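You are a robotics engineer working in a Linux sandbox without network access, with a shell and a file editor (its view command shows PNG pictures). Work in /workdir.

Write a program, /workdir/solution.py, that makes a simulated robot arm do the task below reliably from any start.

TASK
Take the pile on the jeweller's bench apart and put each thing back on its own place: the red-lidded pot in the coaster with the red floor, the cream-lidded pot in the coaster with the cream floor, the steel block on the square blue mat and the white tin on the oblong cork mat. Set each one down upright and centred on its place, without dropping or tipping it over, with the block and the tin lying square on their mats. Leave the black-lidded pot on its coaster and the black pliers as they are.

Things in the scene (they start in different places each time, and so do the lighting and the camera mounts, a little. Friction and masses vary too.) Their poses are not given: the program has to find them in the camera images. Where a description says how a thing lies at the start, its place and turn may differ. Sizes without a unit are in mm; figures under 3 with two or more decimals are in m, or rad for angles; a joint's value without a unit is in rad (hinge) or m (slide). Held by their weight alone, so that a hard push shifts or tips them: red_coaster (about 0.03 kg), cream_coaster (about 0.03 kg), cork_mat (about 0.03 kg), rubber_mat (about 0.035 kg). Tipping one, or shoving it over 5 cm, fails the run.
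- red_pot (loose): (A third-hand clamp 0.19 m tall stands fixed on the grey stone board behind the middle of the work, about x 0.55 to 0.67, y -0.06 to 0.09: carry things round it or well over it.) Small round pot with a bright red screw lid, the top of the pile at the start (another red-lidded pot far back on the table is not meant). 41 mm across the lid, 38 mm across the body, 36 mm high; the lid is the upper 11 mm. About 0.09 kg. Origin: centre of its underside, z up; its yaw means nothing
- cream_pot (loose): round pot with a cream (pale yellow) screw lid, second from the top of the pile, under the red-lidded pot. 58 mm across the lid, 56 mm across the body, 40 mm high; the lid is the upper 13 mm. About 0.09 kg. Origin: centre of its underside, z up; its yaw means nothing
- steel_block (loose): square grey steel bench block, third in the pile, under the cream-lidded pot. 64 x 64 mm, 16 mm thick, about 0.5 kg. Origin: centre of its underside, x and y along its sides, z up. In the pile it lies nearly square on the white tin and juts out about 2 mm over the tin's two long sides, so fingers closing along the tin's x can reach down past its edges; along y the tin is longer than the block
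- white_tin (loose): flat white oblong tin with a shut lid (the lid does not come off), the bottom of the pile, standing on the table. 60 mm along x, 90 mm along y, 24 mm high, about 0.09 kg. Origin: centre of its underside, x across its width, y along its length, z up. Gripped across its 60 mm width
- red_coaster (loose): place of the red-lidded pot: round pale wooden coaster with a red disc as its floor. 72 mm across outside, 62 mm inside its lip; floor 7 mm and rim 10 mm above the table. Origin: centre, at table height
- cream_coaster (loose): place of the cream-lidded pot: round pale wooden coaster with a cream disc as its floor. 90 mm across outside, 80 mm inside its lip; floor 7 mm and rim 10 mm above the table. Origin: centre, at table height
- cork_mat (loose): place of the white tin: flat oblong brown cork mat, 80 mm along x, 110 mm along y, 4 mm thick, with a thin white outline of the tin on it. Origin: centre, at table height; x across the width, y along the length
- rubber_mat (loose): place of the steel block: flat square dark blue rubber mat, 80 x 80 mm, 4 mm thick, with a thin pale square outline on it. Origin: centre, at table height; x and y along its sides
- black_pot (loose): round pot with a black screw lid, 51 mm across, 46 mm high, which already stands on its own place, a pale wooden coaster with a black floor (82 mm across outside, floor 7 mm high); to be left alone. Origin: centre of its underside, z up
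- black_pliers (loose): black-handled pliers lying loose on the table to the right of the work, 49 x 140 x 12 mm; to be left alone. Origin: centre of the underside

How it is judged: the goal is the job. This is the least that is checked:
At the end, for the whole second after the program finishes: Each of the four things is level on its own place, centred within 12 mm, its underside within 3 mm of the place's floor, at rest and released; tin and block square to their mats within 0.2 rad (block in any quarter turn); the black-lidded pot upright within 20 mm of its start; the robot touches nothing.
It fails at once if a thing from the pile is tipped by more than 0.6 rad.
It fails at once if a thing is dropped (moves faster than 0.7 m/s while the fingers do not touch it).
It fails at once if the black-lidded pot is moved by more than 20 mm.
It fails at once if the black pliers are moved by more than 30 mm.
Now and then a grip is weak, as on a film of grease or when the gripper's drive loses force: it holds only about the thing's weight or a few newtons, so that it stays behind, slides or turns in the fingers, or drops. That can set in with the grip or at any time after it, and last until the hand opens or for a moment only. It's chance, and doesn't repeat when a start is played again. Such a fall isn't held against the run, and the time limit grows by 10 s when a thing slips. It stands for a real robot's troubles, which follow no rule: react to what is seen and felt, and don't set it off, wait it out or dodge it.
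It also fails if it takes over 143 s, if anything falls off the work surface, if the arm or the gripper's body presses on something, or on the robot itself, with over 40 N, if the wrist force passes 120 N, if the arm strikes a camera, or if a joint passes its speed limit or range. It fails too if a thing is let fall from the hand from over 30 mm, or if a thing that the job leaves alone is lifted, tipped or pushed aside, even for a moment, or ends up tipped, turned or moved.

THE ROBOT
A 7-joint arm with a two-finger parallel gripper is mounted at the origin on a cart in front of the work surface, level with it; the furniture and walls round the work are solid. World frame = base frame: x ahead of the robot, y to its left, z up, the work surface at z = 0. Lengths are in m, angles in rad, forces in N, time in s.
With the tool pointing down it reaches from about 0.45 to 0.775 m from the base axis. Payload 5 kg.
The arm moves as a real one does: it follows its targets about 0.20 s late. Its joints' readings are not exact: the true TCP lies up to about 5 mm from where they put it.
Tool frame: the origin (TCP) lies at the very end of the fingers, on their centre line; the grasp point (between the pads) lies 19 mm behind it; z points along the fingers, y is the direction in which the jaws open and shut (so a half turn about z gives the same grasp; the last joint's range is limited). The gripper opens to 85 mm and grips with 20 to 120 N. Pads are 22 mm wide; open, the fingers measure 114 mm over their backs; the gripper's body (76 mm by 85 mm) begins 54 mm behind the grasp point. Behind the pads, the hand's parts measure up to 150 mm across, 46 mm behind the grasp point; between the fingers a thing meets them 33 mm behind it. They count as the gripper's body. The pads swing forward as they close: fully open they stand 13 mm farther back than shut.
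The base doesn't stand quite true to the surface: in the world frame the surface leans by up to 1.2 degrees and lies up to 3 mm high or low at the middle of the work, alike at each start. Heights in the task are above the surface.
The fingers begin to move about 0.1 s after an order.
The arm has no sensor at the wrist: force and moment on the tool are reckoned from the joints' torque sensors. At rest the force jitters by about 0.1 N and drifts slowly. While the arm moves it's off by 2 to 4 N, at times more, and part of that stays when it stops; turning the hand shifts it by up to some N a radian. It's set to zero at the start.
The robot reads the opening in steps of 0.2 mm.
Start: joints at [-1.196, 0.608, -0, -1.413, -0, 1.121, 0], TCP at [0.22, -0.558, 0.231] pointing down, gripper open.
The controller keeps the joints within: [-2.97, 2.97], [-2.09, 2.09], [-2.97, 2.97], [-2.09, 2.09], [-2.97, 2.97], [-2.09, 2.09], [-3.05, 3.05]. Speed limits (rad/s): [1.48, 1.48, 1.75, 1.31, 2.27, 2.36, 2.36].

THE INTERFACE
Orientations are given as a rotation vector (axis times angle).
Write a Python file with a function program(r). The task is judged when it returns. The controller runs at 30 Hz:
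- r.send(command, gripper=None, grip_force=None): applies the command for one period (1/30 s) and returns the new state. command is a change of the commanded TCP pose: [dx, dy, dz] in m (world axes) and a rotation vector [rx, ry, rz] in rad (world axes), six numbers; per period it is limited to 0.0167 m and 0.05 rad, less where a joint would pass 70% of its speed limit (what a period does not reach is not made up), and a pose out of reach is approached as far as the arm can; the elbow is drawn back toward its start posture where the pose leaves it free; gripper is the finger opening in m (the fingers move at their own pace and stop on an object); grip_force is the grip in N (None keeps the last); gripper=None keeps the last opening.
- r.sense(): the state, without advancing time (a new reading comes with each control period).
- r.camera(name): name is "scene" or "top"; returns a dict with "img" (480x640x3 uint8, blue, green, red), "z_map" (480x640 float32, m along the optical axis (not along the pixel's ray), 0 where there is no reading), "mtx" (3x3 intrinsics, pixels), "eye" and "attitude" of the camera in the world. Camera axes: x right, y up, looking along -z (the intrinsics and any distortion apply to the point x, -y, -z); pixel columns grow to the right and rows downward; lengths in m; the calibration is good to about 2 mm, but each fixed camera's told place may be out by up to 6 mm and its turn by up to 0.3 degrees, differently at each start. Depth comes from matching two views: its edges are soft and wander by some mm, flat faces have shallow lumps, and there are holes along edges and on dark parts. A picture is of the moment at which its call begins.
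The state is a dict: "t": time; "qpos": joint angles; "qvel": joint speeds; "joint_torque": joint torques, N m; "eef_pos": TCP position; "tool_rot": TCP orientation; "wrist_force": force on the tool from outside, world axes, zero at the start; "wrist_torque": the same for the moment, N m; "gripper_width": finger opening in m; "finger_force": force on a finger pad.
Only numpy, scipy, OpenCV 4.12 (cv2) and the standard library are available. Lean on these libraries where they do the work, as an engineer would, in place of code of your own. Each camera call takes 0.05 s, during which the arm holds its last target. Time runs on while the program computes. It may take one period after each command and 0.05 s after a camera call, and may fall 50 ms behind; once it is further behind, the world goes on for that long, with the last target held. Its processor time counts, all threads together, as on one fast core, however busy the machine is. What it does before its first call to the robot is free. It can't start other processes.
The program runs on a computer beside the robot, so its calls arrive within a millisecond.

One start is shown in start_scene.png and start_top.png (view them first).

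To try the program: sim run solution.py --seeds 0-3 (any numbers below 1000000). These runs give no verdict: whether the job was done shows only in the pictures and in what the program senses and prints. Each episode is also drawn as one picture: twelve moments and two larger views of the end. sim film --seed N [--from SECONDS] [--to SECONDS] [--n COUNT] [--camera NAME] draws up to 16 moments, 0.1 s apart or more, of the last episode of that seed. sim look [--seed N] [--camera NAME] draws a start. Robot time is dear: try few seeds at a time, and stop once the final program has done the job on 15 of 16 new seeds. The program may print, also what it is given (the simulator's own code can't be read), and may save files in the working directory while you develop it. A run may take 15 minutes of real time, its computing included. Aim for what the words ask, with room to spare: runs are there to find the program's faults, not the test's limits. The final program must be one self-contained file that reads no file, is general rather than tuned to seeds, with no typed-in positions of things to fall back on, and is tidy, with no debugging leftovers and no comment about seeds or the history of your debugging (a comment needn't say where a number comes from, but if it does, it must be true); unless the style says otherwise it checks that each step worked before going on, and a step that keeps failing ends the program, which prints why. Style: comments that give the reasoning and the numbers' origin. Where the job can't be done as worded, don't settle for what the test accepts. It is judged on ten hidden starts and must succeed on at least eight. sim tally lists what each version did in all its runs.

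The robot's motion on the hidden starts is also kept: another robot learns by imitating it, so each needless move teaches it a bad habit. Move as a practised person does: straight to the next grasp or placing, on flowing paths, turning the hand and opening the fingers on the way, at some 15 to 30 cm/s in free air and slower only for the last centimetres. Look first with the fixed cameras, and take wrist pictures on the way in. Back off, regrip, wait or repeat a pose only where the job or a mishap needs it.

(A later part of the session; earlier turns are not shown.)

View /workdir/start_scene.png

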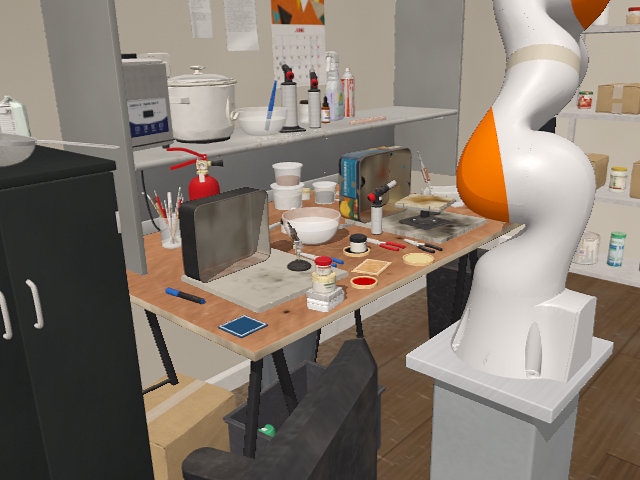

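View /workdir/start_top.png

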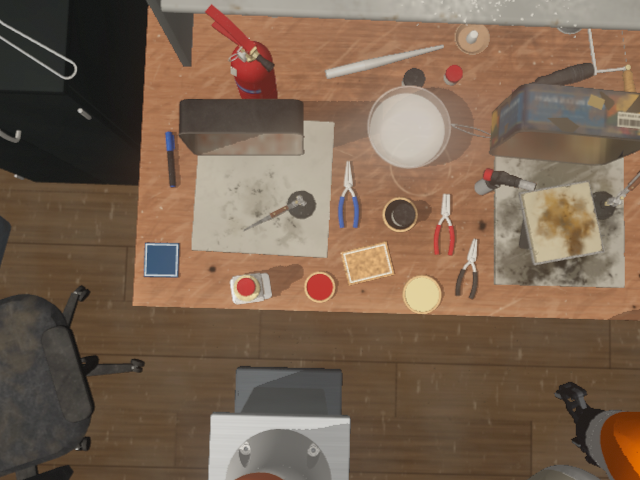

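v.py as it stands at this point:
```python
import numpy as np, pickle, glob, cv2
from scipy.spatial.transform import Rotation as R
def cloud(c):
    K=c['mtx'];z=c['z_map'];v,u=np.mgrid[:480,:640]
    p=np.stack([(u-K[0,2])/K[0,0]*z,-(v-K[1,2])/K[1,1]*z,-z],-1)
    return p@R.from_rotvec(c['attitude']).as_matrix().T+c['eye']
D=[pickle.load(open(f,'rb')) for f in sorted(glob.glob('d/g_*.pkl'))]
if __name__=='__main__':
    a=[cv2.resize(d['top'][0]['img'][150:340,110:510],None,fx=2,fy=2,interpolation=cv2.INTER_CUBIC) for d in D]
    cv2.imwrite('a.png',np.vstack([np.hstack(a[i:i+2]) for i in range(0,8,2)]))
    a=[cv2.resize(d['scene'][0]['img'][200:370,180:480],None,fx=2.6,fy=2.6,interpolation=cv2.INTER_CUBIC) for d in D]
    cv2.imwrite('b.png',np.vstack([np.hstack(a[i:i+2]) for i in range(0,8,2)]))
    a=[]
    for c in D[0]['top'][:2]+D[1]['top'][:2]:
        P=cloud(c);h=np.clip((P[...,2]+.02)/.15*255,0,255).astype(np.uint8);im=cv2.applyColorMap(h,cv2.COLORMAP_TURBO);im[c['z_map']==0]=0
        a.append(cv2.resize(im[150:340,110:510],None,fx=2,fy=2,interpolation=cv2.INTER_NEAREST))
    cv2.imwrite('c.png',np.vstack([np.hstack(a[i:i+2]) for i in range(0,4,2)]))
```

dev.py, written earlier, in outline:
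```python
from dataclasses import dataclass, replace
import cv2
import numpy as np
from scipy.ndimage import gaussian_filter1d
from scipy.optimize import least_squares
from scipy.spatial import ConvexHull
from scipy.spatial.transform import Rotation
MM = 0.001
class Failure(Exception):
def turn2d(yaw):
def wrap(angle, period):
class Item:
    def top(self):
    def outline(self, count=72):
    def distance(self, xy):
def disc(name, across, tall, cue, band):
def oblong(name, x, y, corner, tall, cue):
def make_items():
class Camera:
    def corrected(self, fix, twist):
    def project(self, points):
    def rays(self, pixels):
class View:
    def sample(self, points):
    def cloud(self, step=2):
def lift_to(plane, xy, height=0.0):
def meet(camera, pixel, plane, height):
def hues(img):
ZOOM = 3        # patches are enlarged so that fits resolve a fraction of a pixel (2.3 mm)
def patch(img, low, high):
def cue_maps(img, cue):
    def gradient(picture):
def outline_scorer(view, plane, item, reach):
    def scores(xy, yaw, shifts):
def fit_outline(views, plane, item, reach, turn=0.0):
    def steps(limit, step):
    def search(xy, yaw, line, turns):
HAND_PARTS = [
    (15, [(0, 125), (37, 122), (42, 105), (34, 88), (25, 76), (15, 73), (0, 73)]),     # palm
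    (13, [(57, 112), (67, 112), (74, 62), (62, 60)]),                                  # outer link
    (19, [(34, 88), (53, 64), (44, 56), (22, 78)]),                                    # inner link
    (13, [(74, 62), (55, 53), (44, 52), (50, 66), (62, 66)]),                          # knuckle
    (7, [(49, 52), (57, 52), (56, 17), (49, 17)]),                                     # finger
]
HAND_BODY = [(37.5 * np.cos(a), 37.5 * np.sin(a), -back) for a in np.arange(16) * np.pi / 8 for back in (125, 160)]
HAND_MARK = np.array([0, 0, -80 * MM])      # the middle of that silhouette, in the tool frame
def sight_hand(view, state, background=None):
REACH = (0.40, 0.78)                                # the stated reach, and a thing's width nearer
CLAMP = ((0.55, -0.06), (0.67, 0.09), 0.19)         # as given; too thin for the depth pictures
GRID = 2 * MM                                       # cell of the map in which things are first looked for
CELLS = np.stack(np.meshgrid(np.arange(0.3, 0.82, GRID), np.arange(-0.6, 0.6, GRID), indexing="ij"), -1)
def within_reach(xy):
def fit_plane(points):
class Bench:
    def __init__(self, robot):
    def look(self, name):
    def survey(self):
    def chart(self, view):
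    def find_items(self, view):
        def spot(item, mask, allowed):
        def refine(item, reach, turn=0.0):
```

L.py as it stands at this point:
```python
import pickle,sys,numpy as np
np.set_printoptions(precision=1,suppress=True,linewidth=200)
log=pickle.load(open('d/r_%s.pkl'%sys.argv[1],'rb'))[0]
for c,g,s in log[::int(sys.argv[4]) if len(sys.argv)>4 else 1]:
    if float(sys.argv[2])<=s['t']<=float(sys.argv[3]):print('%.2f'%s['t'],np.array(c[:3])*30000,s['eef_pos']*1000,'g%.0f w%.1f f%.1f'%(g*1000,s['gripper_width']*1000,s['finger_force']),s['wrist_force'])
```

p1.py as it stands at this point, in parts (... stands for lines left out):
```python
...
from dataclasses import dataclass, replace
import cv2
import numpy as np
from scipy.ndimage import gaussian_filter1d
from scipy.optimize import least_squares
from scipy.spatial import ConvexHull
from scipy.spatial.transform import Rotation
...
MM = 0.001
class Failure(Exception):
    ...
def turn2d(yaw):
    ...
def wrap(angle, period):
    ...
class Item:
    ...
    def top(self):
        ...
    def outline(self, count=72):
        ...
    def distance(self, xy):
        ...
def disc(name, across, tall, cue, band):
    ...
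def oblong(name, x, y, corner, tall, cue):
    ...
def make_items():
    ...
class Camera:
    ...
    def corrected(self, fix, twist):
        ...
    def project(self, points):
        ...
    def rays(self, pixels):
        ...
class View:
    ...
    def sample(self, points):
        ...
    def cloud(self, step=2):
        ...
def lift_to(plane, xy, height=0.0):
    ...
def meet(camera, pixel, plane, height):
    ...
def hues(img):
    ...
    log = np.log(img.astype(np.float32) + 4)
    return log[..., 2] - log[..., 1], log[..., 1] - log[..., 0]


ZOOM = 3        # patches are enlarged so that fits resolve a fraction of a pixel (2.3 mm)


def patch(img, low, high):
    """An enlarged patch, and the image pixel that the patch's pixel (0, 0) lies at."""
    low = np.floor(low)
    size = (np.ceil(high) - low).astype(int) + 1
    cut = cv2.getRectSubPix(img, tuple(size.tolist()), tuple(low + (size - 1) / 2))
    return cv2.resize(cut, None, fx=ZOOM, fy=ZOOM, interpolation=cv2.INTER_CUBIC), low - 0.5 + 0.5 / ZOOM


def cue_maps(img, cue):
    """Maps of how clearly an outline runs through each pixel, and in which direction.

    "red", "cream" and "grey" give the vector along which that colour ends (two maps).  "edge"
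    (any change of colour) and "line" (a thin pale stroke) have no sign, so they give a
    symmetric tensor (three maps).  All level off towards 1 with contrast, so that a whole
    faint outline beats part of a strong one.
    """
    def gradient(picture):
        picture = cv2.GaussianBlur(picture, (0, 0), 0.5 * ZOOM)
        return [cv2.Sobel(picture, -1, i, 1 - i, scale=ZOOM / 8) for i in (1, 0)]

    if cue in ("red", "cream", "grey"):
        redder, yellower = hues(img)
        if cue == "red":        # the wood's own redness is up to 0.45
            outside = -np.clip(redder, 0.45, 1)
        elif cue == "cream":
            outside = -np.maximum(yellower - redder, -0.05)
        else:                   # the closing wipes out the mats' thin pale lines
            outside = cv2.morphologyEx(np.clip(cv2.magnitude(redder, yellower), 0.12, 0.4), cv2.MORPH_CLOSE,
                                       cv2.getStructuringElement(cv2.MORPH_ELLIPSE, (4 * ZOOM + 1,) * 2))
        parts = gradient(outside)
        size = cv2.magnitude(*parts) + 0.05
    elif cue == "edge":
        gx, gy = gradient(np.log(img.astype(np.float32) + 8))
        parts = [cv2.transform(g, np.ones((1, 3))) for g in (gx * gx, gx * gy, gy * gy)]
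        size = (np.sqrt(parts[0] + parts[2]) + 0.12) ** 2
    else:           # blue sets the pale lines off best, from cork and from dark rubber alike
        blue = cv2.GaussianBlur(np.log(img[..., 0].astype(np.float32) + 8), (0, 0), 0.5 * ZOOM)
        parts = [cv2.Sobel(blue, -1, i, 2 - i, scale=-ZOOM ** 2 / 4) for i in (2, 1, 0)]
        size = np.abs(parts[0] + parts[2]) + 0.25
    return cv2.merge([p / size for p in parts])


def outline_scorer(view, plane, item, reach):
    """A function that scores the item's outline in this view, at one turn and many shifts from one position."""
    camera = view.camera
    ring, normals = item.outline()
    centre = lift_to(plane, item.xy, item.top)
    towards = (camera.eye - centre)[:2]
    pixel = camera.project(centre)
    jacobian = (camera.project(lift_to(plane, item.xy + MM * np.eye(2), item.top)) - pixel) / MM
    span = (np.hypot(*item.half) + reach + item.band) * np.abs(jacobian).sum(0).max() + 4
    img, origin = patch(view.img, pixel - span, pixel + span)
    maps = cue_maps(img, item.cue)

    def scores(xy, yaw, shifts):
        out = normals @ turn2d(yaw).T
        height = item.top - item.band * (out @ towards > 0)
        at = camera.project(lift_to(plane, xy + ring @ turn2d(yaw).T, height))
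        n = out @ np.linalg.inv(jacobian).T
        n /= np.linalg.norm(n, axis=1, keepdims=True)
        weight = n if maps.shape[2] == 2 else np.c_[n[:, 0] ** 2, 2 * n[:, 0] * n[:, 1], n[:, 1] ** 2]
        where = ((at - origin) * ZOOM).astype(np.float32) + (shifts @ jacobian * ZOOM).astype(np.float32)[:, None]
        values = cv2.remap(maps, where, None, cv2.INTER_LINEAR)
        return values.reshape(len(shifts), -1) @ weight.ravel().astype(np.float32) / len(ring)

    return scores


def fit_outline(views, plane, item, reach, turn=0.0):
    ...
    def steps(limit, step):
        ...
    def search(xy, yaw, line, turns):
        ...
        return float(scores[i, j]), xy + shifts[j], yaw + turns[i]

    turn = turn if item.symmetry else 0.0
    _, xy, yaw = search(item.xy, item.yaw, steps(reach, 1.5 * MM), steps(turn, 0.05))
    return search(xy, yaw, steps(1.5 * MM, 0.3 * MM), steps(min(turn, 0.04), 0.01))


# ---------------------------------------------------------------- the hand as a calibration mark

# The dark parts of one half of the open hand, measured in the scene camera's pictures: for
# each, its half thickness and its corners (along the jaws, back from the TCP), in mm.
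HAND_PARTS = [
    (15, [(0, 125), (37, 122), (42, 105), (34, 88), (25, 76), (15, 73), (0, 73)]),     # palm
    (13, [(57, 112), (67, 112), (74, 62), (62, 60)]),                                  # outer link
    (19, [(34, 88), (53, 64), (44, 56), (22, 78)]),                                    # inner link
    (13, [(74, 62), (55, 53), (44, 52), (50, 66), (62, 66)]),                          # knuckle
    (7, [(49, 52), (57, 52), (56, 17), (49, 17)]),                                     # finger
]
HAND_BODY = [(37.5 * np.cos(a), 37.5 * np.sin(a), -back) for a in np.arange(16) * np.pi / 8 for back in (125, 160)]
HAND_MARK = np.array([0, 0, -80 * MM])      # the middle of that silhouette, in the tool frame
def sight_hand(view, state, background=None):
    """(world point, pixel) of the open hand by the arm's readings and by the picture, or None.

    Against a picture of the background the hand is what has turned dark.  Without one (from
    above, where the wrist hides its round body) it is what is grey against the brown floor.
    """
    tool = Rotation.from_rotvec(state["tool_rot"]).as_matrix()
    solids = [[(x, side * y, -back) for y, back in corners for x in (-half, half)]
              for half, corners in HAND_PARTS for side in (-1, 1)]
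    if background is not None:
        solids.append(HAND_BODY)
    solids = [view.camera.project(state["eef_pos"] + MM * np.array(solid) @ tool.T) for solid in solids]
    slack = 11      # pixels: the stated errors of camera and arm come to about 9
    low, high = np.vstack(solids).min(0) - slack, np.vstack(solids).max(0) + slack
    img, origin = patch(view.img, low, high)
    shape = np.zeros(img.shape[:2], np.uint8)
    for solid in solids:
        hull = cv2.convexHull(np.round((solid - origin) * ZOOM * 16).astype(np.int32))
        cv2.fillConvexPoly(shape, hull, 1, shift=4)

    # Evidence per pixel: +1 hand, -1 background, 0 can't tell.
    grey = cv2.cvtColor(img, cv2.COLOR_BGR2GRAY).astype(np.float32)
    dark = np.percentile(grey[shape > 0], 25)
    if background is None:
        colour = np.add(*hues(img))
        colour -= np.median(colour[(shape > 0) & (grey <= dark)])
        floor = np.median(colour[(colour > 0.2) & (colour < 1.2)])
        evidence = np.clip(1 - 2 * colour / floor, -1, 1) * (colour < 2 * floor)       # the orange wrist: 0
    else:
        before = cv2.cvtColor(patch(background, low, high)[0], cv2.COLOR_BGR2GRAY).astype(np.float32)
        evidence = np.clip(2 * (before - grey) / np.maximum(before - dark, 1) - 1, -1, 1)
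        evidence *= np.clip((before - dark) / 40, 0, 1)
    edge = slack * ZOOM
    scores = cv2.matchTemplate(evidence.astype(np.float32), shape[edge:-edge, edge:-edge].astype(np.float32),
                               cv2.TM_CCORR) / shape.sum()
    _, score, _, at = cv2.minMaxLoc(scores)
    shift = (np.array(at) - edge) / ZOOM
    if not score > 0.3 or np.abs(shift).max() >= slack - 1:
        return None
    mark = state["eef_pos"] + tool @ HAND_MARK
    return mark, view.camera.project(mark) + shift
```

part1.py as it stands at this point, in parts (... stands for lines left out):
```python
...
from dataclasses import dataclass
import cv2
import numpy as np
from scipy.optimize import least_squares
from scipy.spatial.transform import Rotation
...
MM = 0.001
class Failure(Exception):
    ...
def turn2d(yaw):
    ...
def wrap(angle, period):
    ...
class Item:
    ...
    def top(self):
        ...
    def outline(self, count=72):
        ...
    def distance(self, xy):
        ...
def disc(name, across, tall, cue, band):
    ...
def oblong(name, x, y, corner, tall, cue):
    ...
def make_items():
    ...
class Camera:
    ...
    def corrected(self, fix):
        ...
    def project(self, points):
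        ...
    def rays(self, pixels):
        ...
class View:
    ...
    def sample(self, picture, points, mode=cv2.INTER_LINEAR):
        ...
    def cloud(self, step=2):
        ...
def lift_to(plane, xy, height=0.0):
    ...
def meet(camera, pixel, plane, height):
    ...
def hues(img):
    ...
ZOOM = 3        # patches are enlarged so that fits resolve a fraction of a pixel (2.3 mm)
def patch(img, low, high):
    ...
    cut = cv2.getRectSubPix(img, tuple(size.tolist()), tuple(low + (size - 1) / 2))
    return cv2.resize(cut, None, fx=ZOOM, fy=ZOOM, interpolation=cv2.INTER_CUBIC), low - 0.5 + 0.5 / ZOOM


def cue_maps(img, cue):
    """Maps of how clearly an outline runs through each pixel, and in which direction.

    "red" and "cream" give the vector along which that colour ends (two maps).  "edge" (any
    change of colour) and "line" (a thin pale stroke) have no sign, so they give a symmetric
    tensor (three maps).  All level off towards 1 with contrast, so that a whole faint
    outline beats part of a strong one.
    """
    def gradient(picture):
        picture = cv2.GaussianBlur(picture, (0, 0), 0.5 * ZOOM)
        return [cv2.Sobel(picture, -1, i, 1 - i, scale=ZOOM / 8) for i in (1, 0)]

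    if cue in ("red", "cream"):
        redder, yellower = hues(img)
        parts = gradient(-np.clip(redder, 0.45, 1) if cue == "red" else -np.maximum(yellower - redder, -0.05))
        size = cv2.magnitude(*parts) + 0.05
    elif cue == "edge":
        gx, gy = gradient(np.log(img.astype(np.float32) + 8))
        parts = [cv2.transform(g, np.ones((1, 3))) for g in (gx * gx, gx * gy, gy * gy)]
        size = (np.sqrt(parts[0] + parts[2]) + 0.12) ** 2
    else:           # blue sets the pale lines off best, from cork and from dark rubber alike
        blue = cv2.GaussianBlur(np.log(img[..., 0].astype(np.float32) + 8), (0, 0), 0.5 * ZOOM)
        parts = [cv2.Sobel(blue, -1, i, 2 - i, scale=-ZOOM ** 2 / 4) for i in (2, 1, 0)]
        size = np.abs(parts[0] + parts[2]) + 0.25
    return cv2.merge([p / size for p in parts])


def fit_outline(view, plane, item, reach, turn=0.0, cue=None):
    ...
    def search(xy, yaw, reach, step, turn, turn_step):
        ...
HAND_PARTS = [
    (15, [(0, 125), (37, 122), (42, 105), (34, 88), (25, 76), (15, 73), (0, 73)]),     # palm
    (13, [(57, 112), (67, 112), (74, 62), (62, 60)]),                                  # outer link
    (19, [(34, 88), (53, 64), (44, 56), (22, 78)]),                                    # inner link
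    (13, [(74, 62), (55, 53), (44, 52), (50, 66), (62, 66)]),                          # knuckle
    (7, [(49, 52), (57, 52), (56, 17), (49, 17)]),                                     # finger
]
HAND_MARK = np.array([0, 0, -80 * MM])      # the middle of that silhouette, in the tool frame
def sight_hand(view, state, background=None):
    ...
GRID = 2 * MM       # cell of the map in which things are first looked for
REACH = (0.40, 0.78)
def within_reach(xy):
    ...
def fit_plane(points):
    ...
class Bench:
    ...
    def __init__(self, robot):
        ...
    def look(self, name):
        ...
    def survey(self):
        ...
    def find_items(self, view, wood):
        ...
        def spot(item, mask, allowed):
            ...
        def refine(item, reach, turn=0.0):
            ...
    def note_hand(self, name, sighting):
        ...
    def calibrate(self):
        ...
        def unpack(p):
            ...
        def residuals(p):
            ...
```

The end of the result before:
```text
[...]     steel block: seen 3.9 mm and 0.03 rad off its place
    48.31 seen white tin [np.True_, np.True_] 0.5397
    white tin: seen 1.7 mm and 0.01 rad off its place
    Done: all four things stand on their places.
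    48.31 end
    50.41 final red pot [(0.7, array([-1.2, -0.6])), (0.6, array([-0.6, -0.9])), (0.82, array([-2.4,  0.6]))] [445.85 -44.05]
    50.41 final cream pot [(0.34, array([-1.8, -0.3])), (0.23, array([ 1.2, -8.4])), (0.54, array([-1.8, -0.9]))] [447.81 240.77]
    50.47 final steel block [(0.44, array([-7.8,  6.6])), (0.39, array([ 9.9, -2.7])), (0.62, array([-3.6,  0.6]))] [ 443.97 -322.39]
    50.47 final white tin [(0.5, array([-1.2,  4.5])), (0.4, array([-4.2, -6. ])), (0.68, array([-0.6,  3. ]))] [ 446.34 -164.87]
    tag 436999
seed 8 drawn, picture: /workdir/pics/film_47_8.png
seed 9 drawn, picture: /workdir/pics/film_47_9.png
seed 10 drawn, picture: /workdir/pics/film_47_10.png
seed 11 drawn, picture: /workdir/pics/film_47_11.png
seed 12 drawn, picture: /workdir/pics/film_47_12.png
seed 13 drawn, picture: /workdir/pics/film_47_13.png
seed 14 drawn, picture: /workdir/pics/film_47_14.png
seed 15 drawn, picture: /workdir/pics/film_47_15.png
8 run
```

```bash
cd /workdir; python3 - <<'E'
s=open('p1.py').read()
s=s.replace('''    if cue in ("red", "cream", "grey"):
        redder, yellower = hues(img)
        if cue == "red":        # the wood's own redness is up to 0.45
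            outside = -np.clip(redder, 0.45, 1)
        elif cue == "cream":
            outside = -np.maximum(yellower - redder, -0.05)
        else:                   # the closing wipes out the mats' thin pale lines
            outside = cv2.morphologyEx(np.clip(cv2.magnitude(redder, yellower), 0.12, 0.4), cv2.MORPH_CLOSE,
                                       cv2.getStructuringElement(cv2.MORPH_ELLIPSE, (4 * ZOOM + 1,) * 2))
        parts = gradient(outside)
''','''    if cue in ("red", "cream"):
        redder, yellower = hues(img)        # each is cut off at about the wood's own value
        parts = gradient(-np.clip(redder, 0.45, 1) if cue == "red" else -np.maximum(yellower - redder, -0.05))
''').replace('''"red", "cream" and "grey" give the vector along which that colour ends (two maps).  "edge"
    (any change of colour) and "line" (a thin pale stroke) have no sign, so they give a
    symmetric tensor (three maps).  All level off towards 1 with contrast, so that a whole
    faint outline beats part of a strong one.''','''"red" and "cream" give the vector along which that colour ends (two maps).  "edge" (any
    change of colour) and "line" (a thin pale stroke) have no sign, so they give a symmetric
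    tensor (three maps).  All level off towards 1 with contrast, so that a whole faint
    outline beats part of a strong one.''')
a=s.index("def outline_scorer");b=s.index("# ---------------------------------------------------------------- the hand as")
s=s[:a]+'''def window(camera, plane, item, reach):
    """The corners of the pixels that the item can cover within reach, and its pixels' shift per metre of x and y."""
    pixel = camera.project(lift_to(plane, item.xy, item.top))
    jacobian = (camera.project(lift_to(plane, item.xy + MM * np.eye(2), item.top)) - pixel) / MM
    span = (np.hypot(*item.half) + reach + item.tall / 2) * np.abs(jacobian).sum(0).max() + 4
    return pixel - span, pixel + span, jacobian


def outline_scorer(view, plane, item, reach):
    """A function (xy, yaw, shifts of xy) -> how well the item's outline fits this view, up to 1."""
    camera = view.camera
    ring, normals = item.outline()
    low, high, jacobian = window(camera, plane, item, reach)
    img, origin = patch(view.img, low, high)
    maps = cue_maps(img, item.cue)

    def scores(xy, yaw, shifts):
        out = normals @ turn2d(yaw).T
        height = item.top - item.band * (out @ (camera.eye[:2] - xy) > 0)
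        at = camera.project(lift_to(plane, xy + ring @ turn2d(yaw).T, height))
        n = out @ np.linalg.inv(jacobian).T
        n /= np.linalg.norm(n, axis=1, keepdims=True)
        weight = n if maps.shape[2] == 2 else np.c_[n[:, 0] ** 2, 2 * n[:, 0] * n[:, 1], n[:, 1] ** 2]
        where = ((at - origin) * ZOOM).astype(np.float32) + (shifts @ jacobian * ZOOM).astype(np.float32)[:, None]
        values = cv2.remap(maps, where, None, cv2.INTER_LINEAR)
        return values.reshape(len(shifts), -1) @ weight.ravel().astype(np.float32) / len(ring)

    return scores


def share_of(img, colour):
    """From 0 to 1, how much of each pixel is red, cream or grey; the ramps lie between these and the wood."""
    redder, yellower = hues(img)
    if colour == "red":
        return np.clip((redder - 0.5) / 0.3, 0, 1)
    if colour == "cream":
        return np.clip((yellower - redder - 0.02) / 0.08, 0, 1)
    return np.clip((0.34 - cv2.magnitude(redder, yellower)) / 0.2, 0, 1)


def body_scorer(view, before, plane, item, reach):
    """Like outline_scorer, for the thing's whole silhouette: a coloured lid, if any, on a grey or white body.

    On its place a thing's outline runs close to lines and colours like its own.  So a pixel
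    counts for the thing only if it has the thing's colour and did not have it in the picture
    `before`, and counts against it if it has not.  Black parts and nearer things are left out.
    """
    camera = view.camera
    ring = item.outline(32)[0]
    low, high, jacobian = window(camera, plane, item, reach)
    (img, origin), old = patch(view.img, low, high), patch(before, low, high)[0]
    depth = cv2.resize(patch(view.depth, low, high, zoom=1)[0], img.shape[1::-1], interpolation=cv2.INTER_NEAREST)
    distance = (camera.eye - lift_to(plane, item.xy, item.top)) @ camera.rot[:, 2]
    clear = (img.max(2) > 70) & ~((depth > 0) & (depth < distance - 90 * MM))
    parts = [("grey", item.base, item.top - item.band)] + [(item.cue, item.top - item.band, item.top)] * (item.band > 0)
    evidence = []
    for colour, _, _ in parts:
        now = share_of(img, colour)
        evidence.append(clear * (now * (1 - share_of(old, colour)) - (1 - now)))

    def scores(xy, yaw, shifts):
        rim = xy + ring @ turn2d(yaw).T
        labels = np.zeros(img.shape[:2], np.uint8)
        for label, (_, *heights) in enumerate(parts, 1):        # from the bottom up: the lid hides the body
            fill_hull(labels, (camera.project(np.vstack([lift_to(plane, rim, h) for h in heights])) - origin) * ZOOM, label)
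        x, y, w, h = cv2.boundingRect(labels)
        total = sum(cv2.matchTemplate(e, np.float32(labels[y:y + h, x:x + w] == label), cv2.TM_CCORR)
                    for label, e in enumerate(evidence, 1))
        where = ([x, y] + shifts @ jacobian * ZOOM).astype(np.float32)[None]
        return cv2.remap(total, where, None, cv2.INTER_LINEAR, borderValue=-labels.size)[0] / np.count_nonzero(labels)

    return scores


def best_pose(scorers, item, reach, turn):
    """The best (mean score, xy, yaw) within reach and turn of the item's present pose; ties go to the nearest."""
    def steps(limit, step):
        return np.arange(-round(limit / step), round(limit / step) + 1) * step

    def search(xy, yaw, line, turns):
        shifts = np.stack(np.meshgrid(line, line), -1).reshape(-1, 2)
        scores = np.array([np.mean([score(xy, yaw + t, shifts) for score in scorers], 0) for t in turns])
        pull = 0.5 * np.linalg.norm(xy + shifts - item.xy, axis=1)
        i, j = np.unravel_index((scores - pull).argmax(), scores.shape)
        return float(scores[i, j]), xy + shifts[j], yaw + turns[i]

    turn = turn if item.symmetry else 0.0
    _, xy, yaw = search(item.xy, item.yaw, steps(reach, 1.5 * MM), steps(turn, 0.05))
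    return search(xy, yaw, steps(1.5 * MM, 0.3 * MM), steps(min(turn, 0.04), 0.01))


def fit_outline(views, plane, item, reach, turn=0.0):
    return best_pose([outline_scorer(view, plane, item, reach) for view in views], item, reach, turn)


'''+s[b:]
s=s.replace("def patch(img, low, high):","def patch(img, low, high, zoom=ZOOM):").replace("fx=ZOOM, fy=ZOOM, interpolation=cv2.INTER_CUBIC), low - 0.5 + 0.5 / ZOOM",'''fx=zoom, fy=zoom, interpolation=cv2.INTER_CUBIC), low - 0.5 + 0.5 / zoom


def fill_hull(canvas, pixels, value):
    cv2.fillConvexPoly(canvas, cv2.convexHull(np.round(pixels * 16).astype(np.int32)), value, shift=4)''')
s=s.replace("""        hull = cv2.convexHull(np.round((solid - origin) * ZOOM * 16).astype(np.int32))
        cv2.fillConvexPoly(shape, hull, 1, shift=4)
""","        fill_hull(shape, (solid - origin) * ZOOM, 1)\n")
open('p1.py','w').write(s)
E
cat p1.py p2.py tail.py > dev.py
cat > t5.py <<'E'
from v import *
import dev as S,time,sys
from dataclasses import replace
G={'%d'%(d['top'][0]['eye'][0]*1e6):d for d in D};rows=[]
for f in sorted(glob.glob('d/r_*.pkl')):
    tag=f[4:-4];log,pics,T,P,plane,cams,bias=pickle.load(open(f,'rb'))
    if tag=='456902' or tag not in G:continue
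    V=[S.View(S.Camera(**cams[n]),c['img'],c['z_map']) for n,_,c in pics[-2:]];B=[G[tag][n][0]['img'] for n in('top','scene')];row=[[],[]]
    for t,p in zip(T,P):
        it=S.Item(**{**t,'xy':p['xy']+[.007,-.006],'base':p['tall'],'yaw':p['yaw']});t0=time.time()
        sc=[S.body_scorer(v,b,plane,it,.015) for v,b in zip(V,B)]
        R_=[S.best_pose(k,it,.015,.25) for k in (sc,sc[:1],sc[1:])]
        print(tag,'%-12s'%it.name,*['| %5.2f %5.1f %5.1f %5.2f'%(r[0],*((r[1]-p['xy'])*1000),r[2]-p['yaw']) for r in R_],'%.2f'%(time.time()-t0))
        for v,rr in zip(V,row):
            o=np.round(v.camera.project(S.lift_to(plane,p['xy'],it.top-.01)))-28;im=cv2.resize(cv2.getRectSubPix(v.img,(57,57),tuple(o+28)),None,fx=4,fy=4,interpolation=cv2.INTER_CUBIC)
            for q in (v.camera.project(S.lift_to(plane,R_[0][1]+it.outline(32)[0]@S.turn2d(R_[0][2]).T,it.top))-o+.5)*4:cv2.circle(im,tuple(q.astype(int)),1,(0,200,0),-1)
            rr.append(im)
    rows.append(np.hstack(row[0]+row[1]))
cv2.imwrite('a.png',np.vstack(rows[:9]))
E
OPENBLAS_NUM_THREADS=1 python3 t5.py
```

View /workdir/a.png

```text
431279 red pot      |  0.26   1.0   0.0  0.00 | -0.08   2.5  -2.1  0.00 |  0.60   1.0   0.0  0.00 0.06
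431279 cream pot    |  0.28   3.7  -1.5  0.00 | -0.01   0.1 -11.1  0.00 |  0.61   2.5   0.0  0.00 0.07
431279 steel block  |  0.75  -0.5   2.7  0.00 |  0.95   0.1   0.9  0.00 |  0.59  -2.9   5.1  0.07 0.18
431279 white tin    |  0.86   1.9  -2.1  0.03 |  0.94   1.9  -1.5  0.01 |  0.78   2.2  -3.0  0.04 0.28
432512 red pot      |  0.21   1.3  -1.2  0.00 | -0.07   7.0  -6.0  0.00 |  0.50   1.0  -1.5  0.00 0.05
432512 cream pot    |  0.28   1.0  -1.5  0.00 | -0.02  -9.2  10.5  0.00 |  0.61   1.0  -1.5  0.00 0.07
432512 steel block  |  0.80  -0.5  -3.0  0.02 |  0.80   1.0  -3.0  0.02 |  0.80  -1.1  -3.6  0.01 0.22
432512 white tin    |  0.86  -0.5   1.5  0.03 |  0.93   0.1   0.9 -0.01 |  0.80  -2.0   3.0  0.10 0.27
433243 red pot      |  0.16   1.6   0.3  0.00 | -0.11   0.1   0.9  0.00 |  0.45   3.7  -2.7  0.00 0.07
433243 cream pot    |  0.37  -2.0  -4.5  0.00 | -0.01   4.3   3.9  0.00 |  0.74  -2.0  -4.5  0.00 0.07
433243 steel block  |  0.70  -1.1   1.5  0.00 |  0.94  -0.5   0.6  0.01 |  0.49  -3.5   6.0  0.12 0.19
433243 white tin    |  0.85  -0.5   0.0  0.02 |  0.93  -0.5  -0.6  0.00 |  0.80  -3.5   4.5  0.03 0.26
434415 red pot      |  0.25  -2.0  -1.5  0.00 | -0.01   7.0  -6.0  0.00 |  0.51  -2.0  -1.5  0.00 0.05
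434415 cream pot    |  0.36  -2.0  -1.5  0.00 | -0.01  -2.0   7.5  0.00 |  0.74  -2.0  -1.5  0.00 0.08
434415 steel block  |  0.83  -1.4  -5.4  0.00 |  0.86  -2.0  -6.0 -0.03 |  0.81  -1.4  -5.4  0.03 0.15
434415 white tin    |  0.85  -3.5  -1.5  0.02 |  0.89  -3.5  -1.5  0.01 |  0.83  -3.8  -1.8  0.08 0.31
436999 red pot      |  0.29  -0.5  -1.5  0.00 | -0.01   2.5  -2.4  0.00 |  0.59  -0.5  -1.5  0.00 0.05
436999 cream pot    |  0.23  -0.5  -2.7  0.00 | -0.02   2.5  -9.6  0.00 |  0.50  -0.5  -2.7  0.00 0.08
436999 steel block  |  0.59  -0.5   0.0  0.05 |  0.37   1.0   0.9  0.00 |  0.81  -2.0   1.5  0.02 0.27
436999 white tin    |  0.90  -1.1   0.6  0.05 |  0.97  -0.5   0.6 -0.01 |  0.84  -2.0   1.5  0.09 0.37
438307 red pot      |  0.27   2.2  -1.8  0.00 | -0.08   6.1   0.0  0.00 |  0.62   1.9  -2.1  0.00 0.05
438307 cream pot    |  0.21   5.5   0.0  0.00 | -0.06  10.0  -4.5  0.00 |  0.50   4.0   1.5  0.00 0.06
438307 steel block  |  0.86   3.1  -1.5 -0.09 |  0.90   3.1  -0.9 -0.09 |  0.84   4.0  -3.0 -0.17 0.25
438307 white tin    |  0.85   1.0  -3.0  0.05 |  0.86   1.9  -2.4  0.00 |  0.84   1.0  -3.0  0.05 0.25
443375 red pot      |  0.28   4.0   0.0  0.00 | -0.12   2.5   1.5  0.00 |  0.69   4.0   0.0  0.00 0.07
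443375 cream pot    |  0.36   2.5   0.0  0.00 | -0.01   7.0  -6.0  0.00 |  0.73   2.5   0.0  0.00 0.08
443375 steel block  |  0.88  -0.5   0.0 -0.09 |  0.91   0.4   0.0 -0.09 |  0.85  -0.5   0.0 -0.09 0.18
443375 white tin    |  0.87   3.1  -0.6  0.03 |  0.90   2.5   0.6  0.00 |  0.86   4.0  -1.5  0.03 0.15
446335 red pot      |  0.14   2.5  -3.0  0.00 | -0.04   4.0  -3.3  0.00 |  0.32   2.5  -3.0  0.00 0.05
446335 cream pot    |  0.35   1.0  -1.5  0.00 | -0.01  -0.5  -1.8  0.00 |  0.74   4.0  -4.5  0.00 0.05
446335 steel block  |  0.66  -0.5   0.0  0.04 |  0.52   1.0   1.5  0.02 |  0.81  -0.5  -1.5  0.06 0.26
446335 white tin    |  0.83   1.9  -0.9  0.01 |  0.91   1.6   0.0 -0.01 |  0.76   2.5  -1.5  0.05 0.42
457157 red pot      |  0.17   1.0  -1.5  0.00 | -0.09  -0.5  -1.5  0.00 |  0.43   1.0   0.0  0.00 0.05
457157 cream pot    |  0.36   1.0   0.0  0.00 | -0.01  -0.5   0.0  0.00 |  0.73   1.0   0.0  0.00 0.05
457157 steel block  |  0.88   1.0   0.0  0.05 |  0.94   0.4   0.0  0.02 |  0.82   1.0   0.0  0.05 0.28
457157 white tin    |  0.86  -1.4   1.2  0.08 |  0.86   0.4  -1.5  0.01 |  0.88  -2.0   3.0  0.08 0.30
457315 red pot      |  0.15   1.3  -1.5  0.00 | -0.09   1.0  -2.1  0.00 |  0.38   1.0   0.0  0.00 0.04
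457315 cream pot    |  0.31   1.0  -1.5  0.00 | -0.00   7.0  -6.0  0.00 |  0.61   1.0  -1.5  0.00 0.07
457315 steel block  |  0.62  -0.5   7.5 -0.01 |  0.48  -0.5   6.6 -0.02 |  0.79  -1.4   9.6  0.02 0.17
457315 white tin    |  0.85   0.1   2.1  0.00 |  0.92   0.4   2.1 -0.01 |  0.80  -0.5   1.5  0.08 0.29
458590 red pot      |  0.23   1.0   0.0  0.00 | -0.10   1.0   1.5  0.00 |  0.58   1.0  -1.5  0.00 0.06
458590 cream pot    |  0.36  -0.5   0.0  0.00 | -0.01  -2.0   0.0  0.00 |  0.73   1.0  -1.5  0.00 0.06
458590 steel block  |  0.72   1.0   0.0  0.01 |  0.61   1.0   0.0  0.02 |  0.84   0.4   0.9 -0.01 0.28
458590 white tin    |  0.89   0.4   0.0  0.03 |  0.96   1.0   0.0 -0.01 |  0.84  -0.5   0.0  0.04 0.38
```

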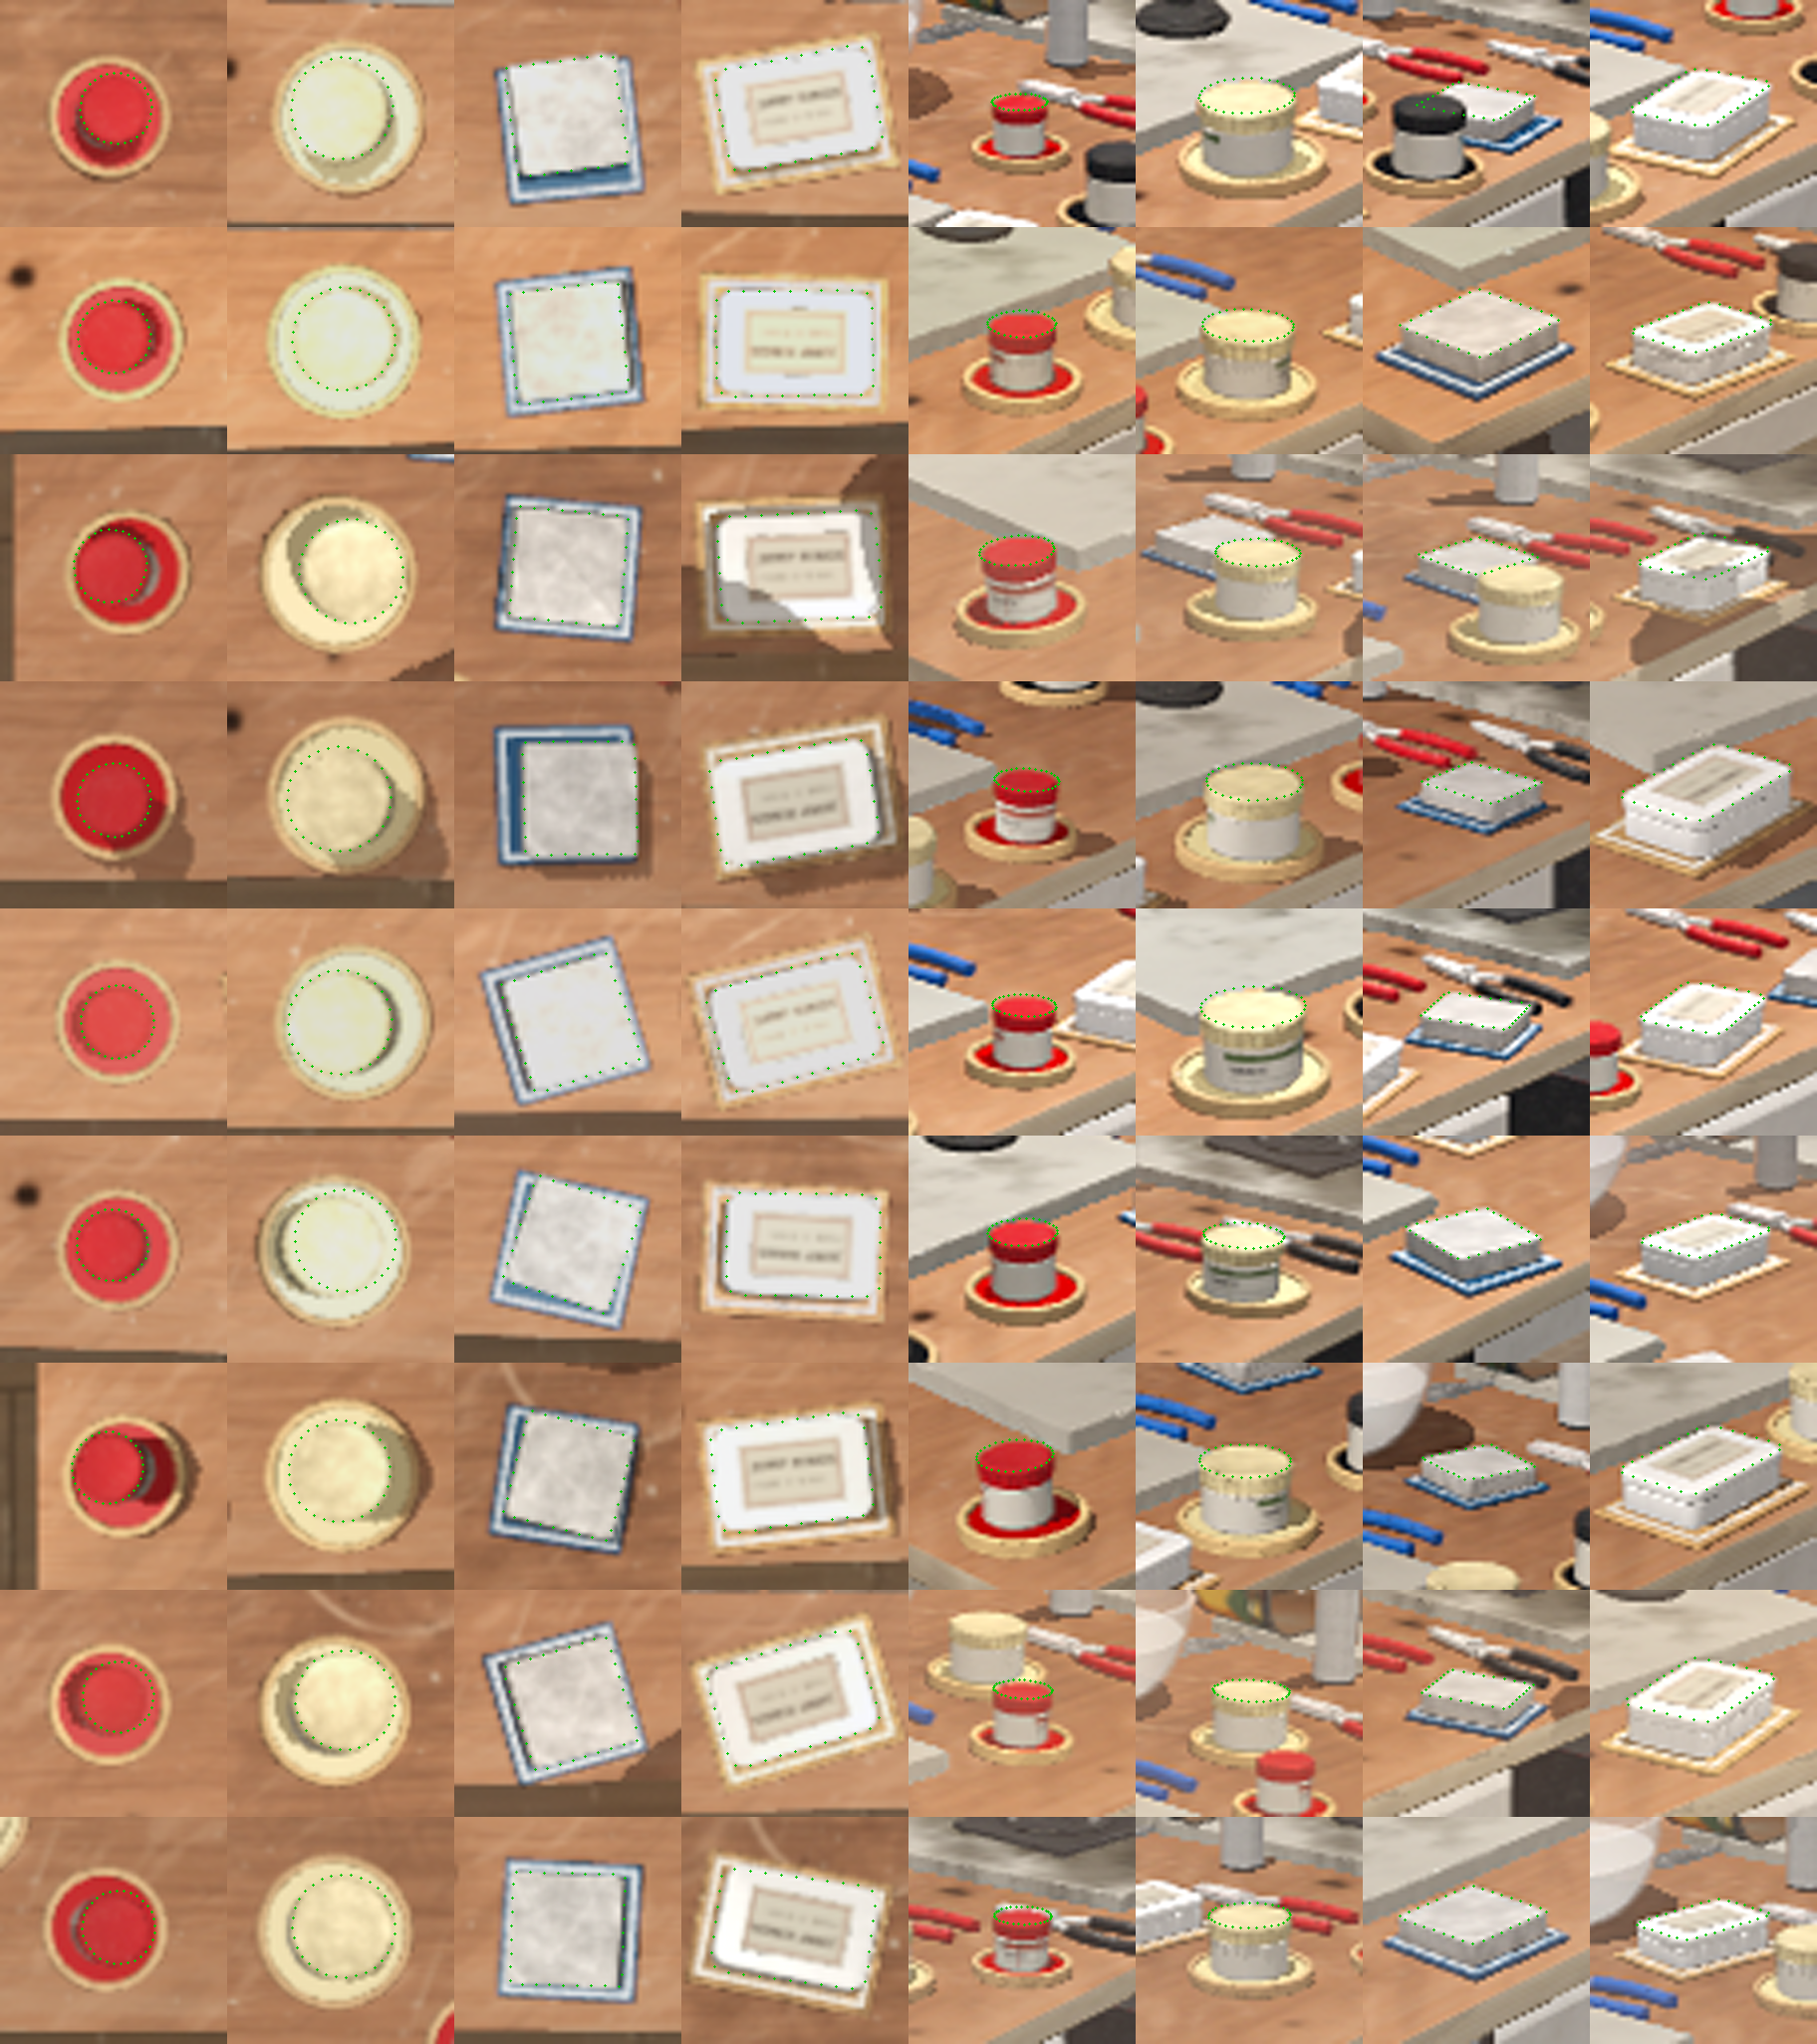

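```bash
cd /workdir; python3 L.py 432512 10.7 11.4; echo; python3 L.py 433243 19.7 20.5; echo; python3 L.py 436999 40.8 41.25; python3 - <<'E'
import pickle,glob,numpy as np
for f in sorted(glob.glob('d/r_*')):
    log=pickle.load(open(f,'rb'))[0];F=np.array([np.linalg.norm(s['wrist_force']) for c,g,s in log]);t=[s['t'] for c,g,s in log]
    print(f,[(round(t[i],1),int(F[i]),int(log[i][2]['gripper_width']*1000)) for i in range(1,len(F)-1) if F[i]>25 and F[i]>=F[i-1] and F[i]>F[i+1]])
E
```

```text
10.72 [  2.4  28.6 -84.6] [452.7 -42.1  55.2] g0 w56.6 f30.0 [-1.   2.9 -0.7]
10.76 [  1.6  18.5 -74.5] [452.6 -37.1  52.9] g0 w56.6 f30.0 [-0.4  3.1 -0.5]
10.79 [  1.   12.3 -64.9] [452.6 -33.   50.5] g0 w56.6 f30.0 [-0.2  3.4 -0.7]
10.82 [  0.7   8.5 -56.3] [452.4 -29.7  47.9] g0 w56.6 f30.0 [-0.2  2.7 -1.3]
10.86 [  0.5   6.  -48.5] [452.4 -27.   45.4] g0 w56.6 f30.0 [-0.5  2.  -1.6]
10.89 [  0.4   4.4 -42. ] [452.3 -24.9  43. ] g0 w56.6 f30.0 [-0.3  1.7 -1.4]
10.93 [  0.3   3.2 -36. ] [452.3 -23.3  40.7] g0 w56.6 f30.0 [-0.3  1.7 -1.7]
10.96 [  0.2   2.4 -31.1] [452.3 -22.1  38.6] g0 w56.6 f30.0 [-0.4  1.7 -1.1]
10.99 [  0.2   1.9 -26.8] [452.3 -21.1  36.6] g0 w56.6 f30.0 [-0.6  2.2 -0.9]
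11.03 [  0.1   1.5 -23.1] [452.2 -20.4  34.8] g0 w56.6 f30.0 [-0.5  2.5 -0.8]
11.06 [  0.1   1.2 -20.3] [452.2 -19.8  33.2] g0 w56.6 f30.0 [-1.   1.9 -0.8]
11.09 [  0.1   0.9 -16.6] [452.2 -19.4  31.8] g0 w56.6 f30.0 [-0.7  2.1 -1.1]
11.12 [  0.1   0.8 -14.9] [452.2 -19.   30.6] g0 w56.6 f30.0 [-0.7  2.3 -1.6]
11.16 [  0.1   0.6 -12.3] [452.2 -18.8  29.5] g0 w56.6 f30.0 [-0.9  2.4 -1.6]
11.19 [  0.    0.6 -12. ] [452.2 -18.6  28.5] g0 w56.6 f30.0 [-0.9  2.5 -1.5]
11.22 [ 0.   0.3 -8. ] [452.2 -18.5  27.6] g0 w56.6 f32.1 [-1.5  0.7 18. ]
11.26 [  0.    0.  114.5] [452.3 -18.5  27.2] g69 w56.6 f35.5 [-12.1  -0.5  65.8]
11.34 [0. 0. 0.] [452.5 -18.4  26.8] g69 w57.9 f0.0 [ 1.4  2.1 -1.2]
11.38 [0. 0. 0.] [452.4 -18.2  26.8] g69 w62.3 f0.0 [-1.1  2.7 -0.8]

19.71 [ 118.3 -125.3 -132.4] [ 549.9 -224.9   60.1] g0 w62.5 f49.0 [ 0.   0.7 -4.8]
19.74 [  92.   -97.5 -131.5] [ 555.3 -230.8   57.4] g0 w62.5 f49.0 [ 0.2 -0.  -5.2]
19.77 [  67.   -71.  -128.7] [ 560.5 -236.4   54.3] g0 w62.5 f49.0 [ 0.5 -0.7 -4.7]
19.81 [  46.   -48.7 -121.8] [ 565.3 -241.6   50.9] g0 w62.5 f49.0 [ 0.2 -0.5 -5.5]
19.84 [  30.4  -32.2 -111.3] [ 569.6 -246.3   47.2] g0 w62.5 f49.0 [ 0.3 -0.9 -6.2]
19.88 [ 19.9 -21.  -99. ] [ 573.4 -250.5   43.3] g0 w62.5 f49.0 [ 1.1 -1.  -6.6]
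19.91 [ 13.  -13.8 -86.6] [ 576.5 -254.    39.4] g0 w62.5 f49.0 [ 0.7 -0.7 -5.8]
19.94 [  8.8  -9.3 -75.4] [ 579.1 -257.    35.5] g0 w62.5 f49.0 [ 0.  -0.4 -6.3]
19.98 [  5.9  -6.3 -65. ] [ 581.3 -259.3   31.8] g0 w62.5 f49.0 [-0.2 -0.5 -6.3]
20.01 [  4.2  -4.4 -56.2] [ 583.  -261.3   28.2] g0 w62.5 f49.0 [-0.  -0.5 -6.5]
20.04 [  3.   -3.2 -48.7] [ 584.3 -262.7   24.9] g0 w62.5 f49.0 [-0.2  0.2 -6.5]
20.07 [  2.2  -2.3 -41.6] [ 585.3 -263.9   21.9] g0 w62.5 f49.0 [-0.1  0.5 -6.1]
20.11 [  1.6  -1.7 -36.1] [ 586.1 -264.8   19.2] g0 w62.5 f49.0 [-0.2  0.3 -6.3]
20.14 [  1.2  -1.3 -31.1] [ 586.7 -265.5   16.7] g0 w62.5 f49.0 [-0.7  0.5 -6.6]
20.18 [  0.9  -1.  -26.6] [ 587.2 -266.    14.5] g0 w62.5 f49.0 [-0.7  0.8 -6.4]
20.21 [  0.7  -0.8 -22.7] [ 587.6 -266.4   12.6] g0 w62.5 f49.0 [-0.5  0.8 -6.3]
20.24 [  0.6  -0.6 -19.8] [ 587.8 -266.7   10.8] g0 w62.5 f49.0 [-0.5  0.9 -6.3]
20.27 [  0.5  -0.5 -17.3] [ 588.  -267.     9.3] g0 w62.5 f49.0 [-1.   0.6 -5.9]
20.31 [  0.4  -0.4 -14.1] [ 588.2 -267.1    8. ] g0 w62.5 f49.0 [-1.2  0.6 -6.1]
20.34 [  0.3  -0.3 -12.9] [ 588.3 -267.3    6.9] g0 w62.5 f49.0 [-1.1  0.4 -6.2]
20.38 [  0.3  -0.3 -10.8] [ 588.5 -267.4    6.1] g0 w62.5 f54.0 [-14.1   7.7  41.9]
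20.41 [  0.    0.  133.3] [ 588.5 -267.4    6. ] g75 w62.5 f56.1 [-20.8  11.2  61. ]
20.49 [0. 0. 0.] [ 588.6 -267.4    5.9] g75 w63.9 f7.4 [-11.2   5.6   7.1]

40.81 [0. 0. 0.] [ 441.5 -330.9    0.5] g0 w63.2 f39.4 [ 5.5  2.9 21.2]
40.84 [0. 0. 0.] [ 441.6 -330.9    0.5] g0 w63.2 f39.5 [ 5.5  2.9 22.1]
40.88 [ 0.5  1.  46.4] [ 441.5 -330.9    0.5] g0 w63.2 f39.5 [ 5.4  3.  22.2]
40.91 [ 0.8  1.7 74.6] [ 441.5 -330.9    0.5] g0 w63.0 f46.3 [ 6.2 -0.3  6.7]
40.94 [  1.3   3.  104.7] [ 441.4 -330.8    0.5] g0 w63.0 f45.8 [ 5.6 -1.6  1.2]
40.98 [  2.5   5.6 134.6] [ 440.9 -330.7    0.8] g0 w63.0 f45.0 [ 1.  -0.9 -4.4]
41.01 [  4.9  10.8 150.8] [ 440.6 -330.6    1.6] g0 w63.0 f43.7 [ 1.3 -0.8 -4.4]
41.04 [  7.2  15.9 123.1] [ 440.5 -330.5    3.2] g0 w63.0 f41.1 [ 1.7 -0.6 -4.5]
41.08 [ 9.6 21.  90.8] [ 440.5 -330.4    5.4] g0 w63.0 f37.3 [ 1.  -0.8 -4.2]
41.11 [11.8 25.9 55.4] [ 440.5 -330.2    8.2] g0 w63.0 f31.9 [-1.2 -1.6 -3.2]
41.14 [12.  26.4 16.1] [ 440.6 -330.    11.2] g0 w63.0 f23.9 [-1.9 -1.4 -1.5]
41.17 [ 12.5  27.4 -18.9] [ 440.7 -329.7   14.2] g0 w62.5 f3.5 [-0.2  0.9  1.2]
41.21 [0. 0. 0.] [ 441.2 -329.3   17. ] g75 w57.6 f0.0 [-0.2 -0.5  1.5]
41.24 [0. 0. 0.] [ 441.5 -328.8   19.2] g75 w52.5 f0.0 [ 0.2 -0.1  1.4]
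d/r_431279.pkl [(15.8, 30, 63), (22.5, 35, 59), (25.4, 53, 59), (38.2, 92, 70), (38.4, 86, 69), (45.3, 32, 63), (46.7, 27, 62)]
d/r_432512.pkl [(6.2, 25, 38), (11.3, 66, 56), (15.4, 26, 63), (22.4, 35, 58), (24.5, 29, 58), (29.4, 26, 63), (30.8, 26, 62)]
d/r_433243.pkl [(13.7, 27, 63), (18.3, 28, 63), (20.4, 65, 62), (25.6, 59, 64), (25.7, 55, 63), (29.9, 43, 59), (32.4, 27, 58), (46.0, 26, 56), (51.0, 61, 64), (51.2, 35, 63)]
d/r_434415.pkl [(5.5, 25, 38), (10.0, 29, 56), (12.3, 29, 63), (16.2, 39, 58), (19.1, 30, 58), (26.1, 33, 63)]
d/r_436999.pkl [(11.6, 27, 38), (21.4, 27, 63), (25.4, 33, 58), (27.6, 30, 58), (34.1, 49, 63), (34.2, 28, 63), (35.5, 26, 63), (40.7, 28, 63), (45.7, 30, 63), (47.2, 27, 62)]
d/r_438307.pkl [(13.0, 41, 63), (17.3, 37, 59), (22.5, 33, 59), (30.1, 97, 71), (30.2, 95, 70), (38.1, 28, 56)]
d/r_443375.pkl [(6.7, 35, 38), (13.2, 37, 56), (20.4, 33, 59), (23.6, 57, 58)]
d/r_446335.pkl [(15.1, 27, 62), (17.5, 41, 59), (19.6, 35, 58), (28.9, 52, 63), (30.3, 27, 62), (36.5, 56, 63), (36.7, 25, 63)]
d/r_456902.pkl [(7.5, 32, 38), (12.8, 41, 56)]
d/r_457157.pkl [(6.5, 33, 38), (11.4, 25, 56), (13.6, 35, 63), (15.6, 39, 63), (17.5, 39, 59)]
d/r_457315.pkl [(14.8, 26, 56), (17.4, 37, 63), (23.8, 35, 59), (32.6, 84, 68), (32.8, 61, 66), (32.9, 55, 64)]
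d/r_458590.pkl [(7.0, 42, 38), (12.7, 35, 56), (15.0, 33, 64), (17.5, 43, 63), (22.6, 25, 59)]
```

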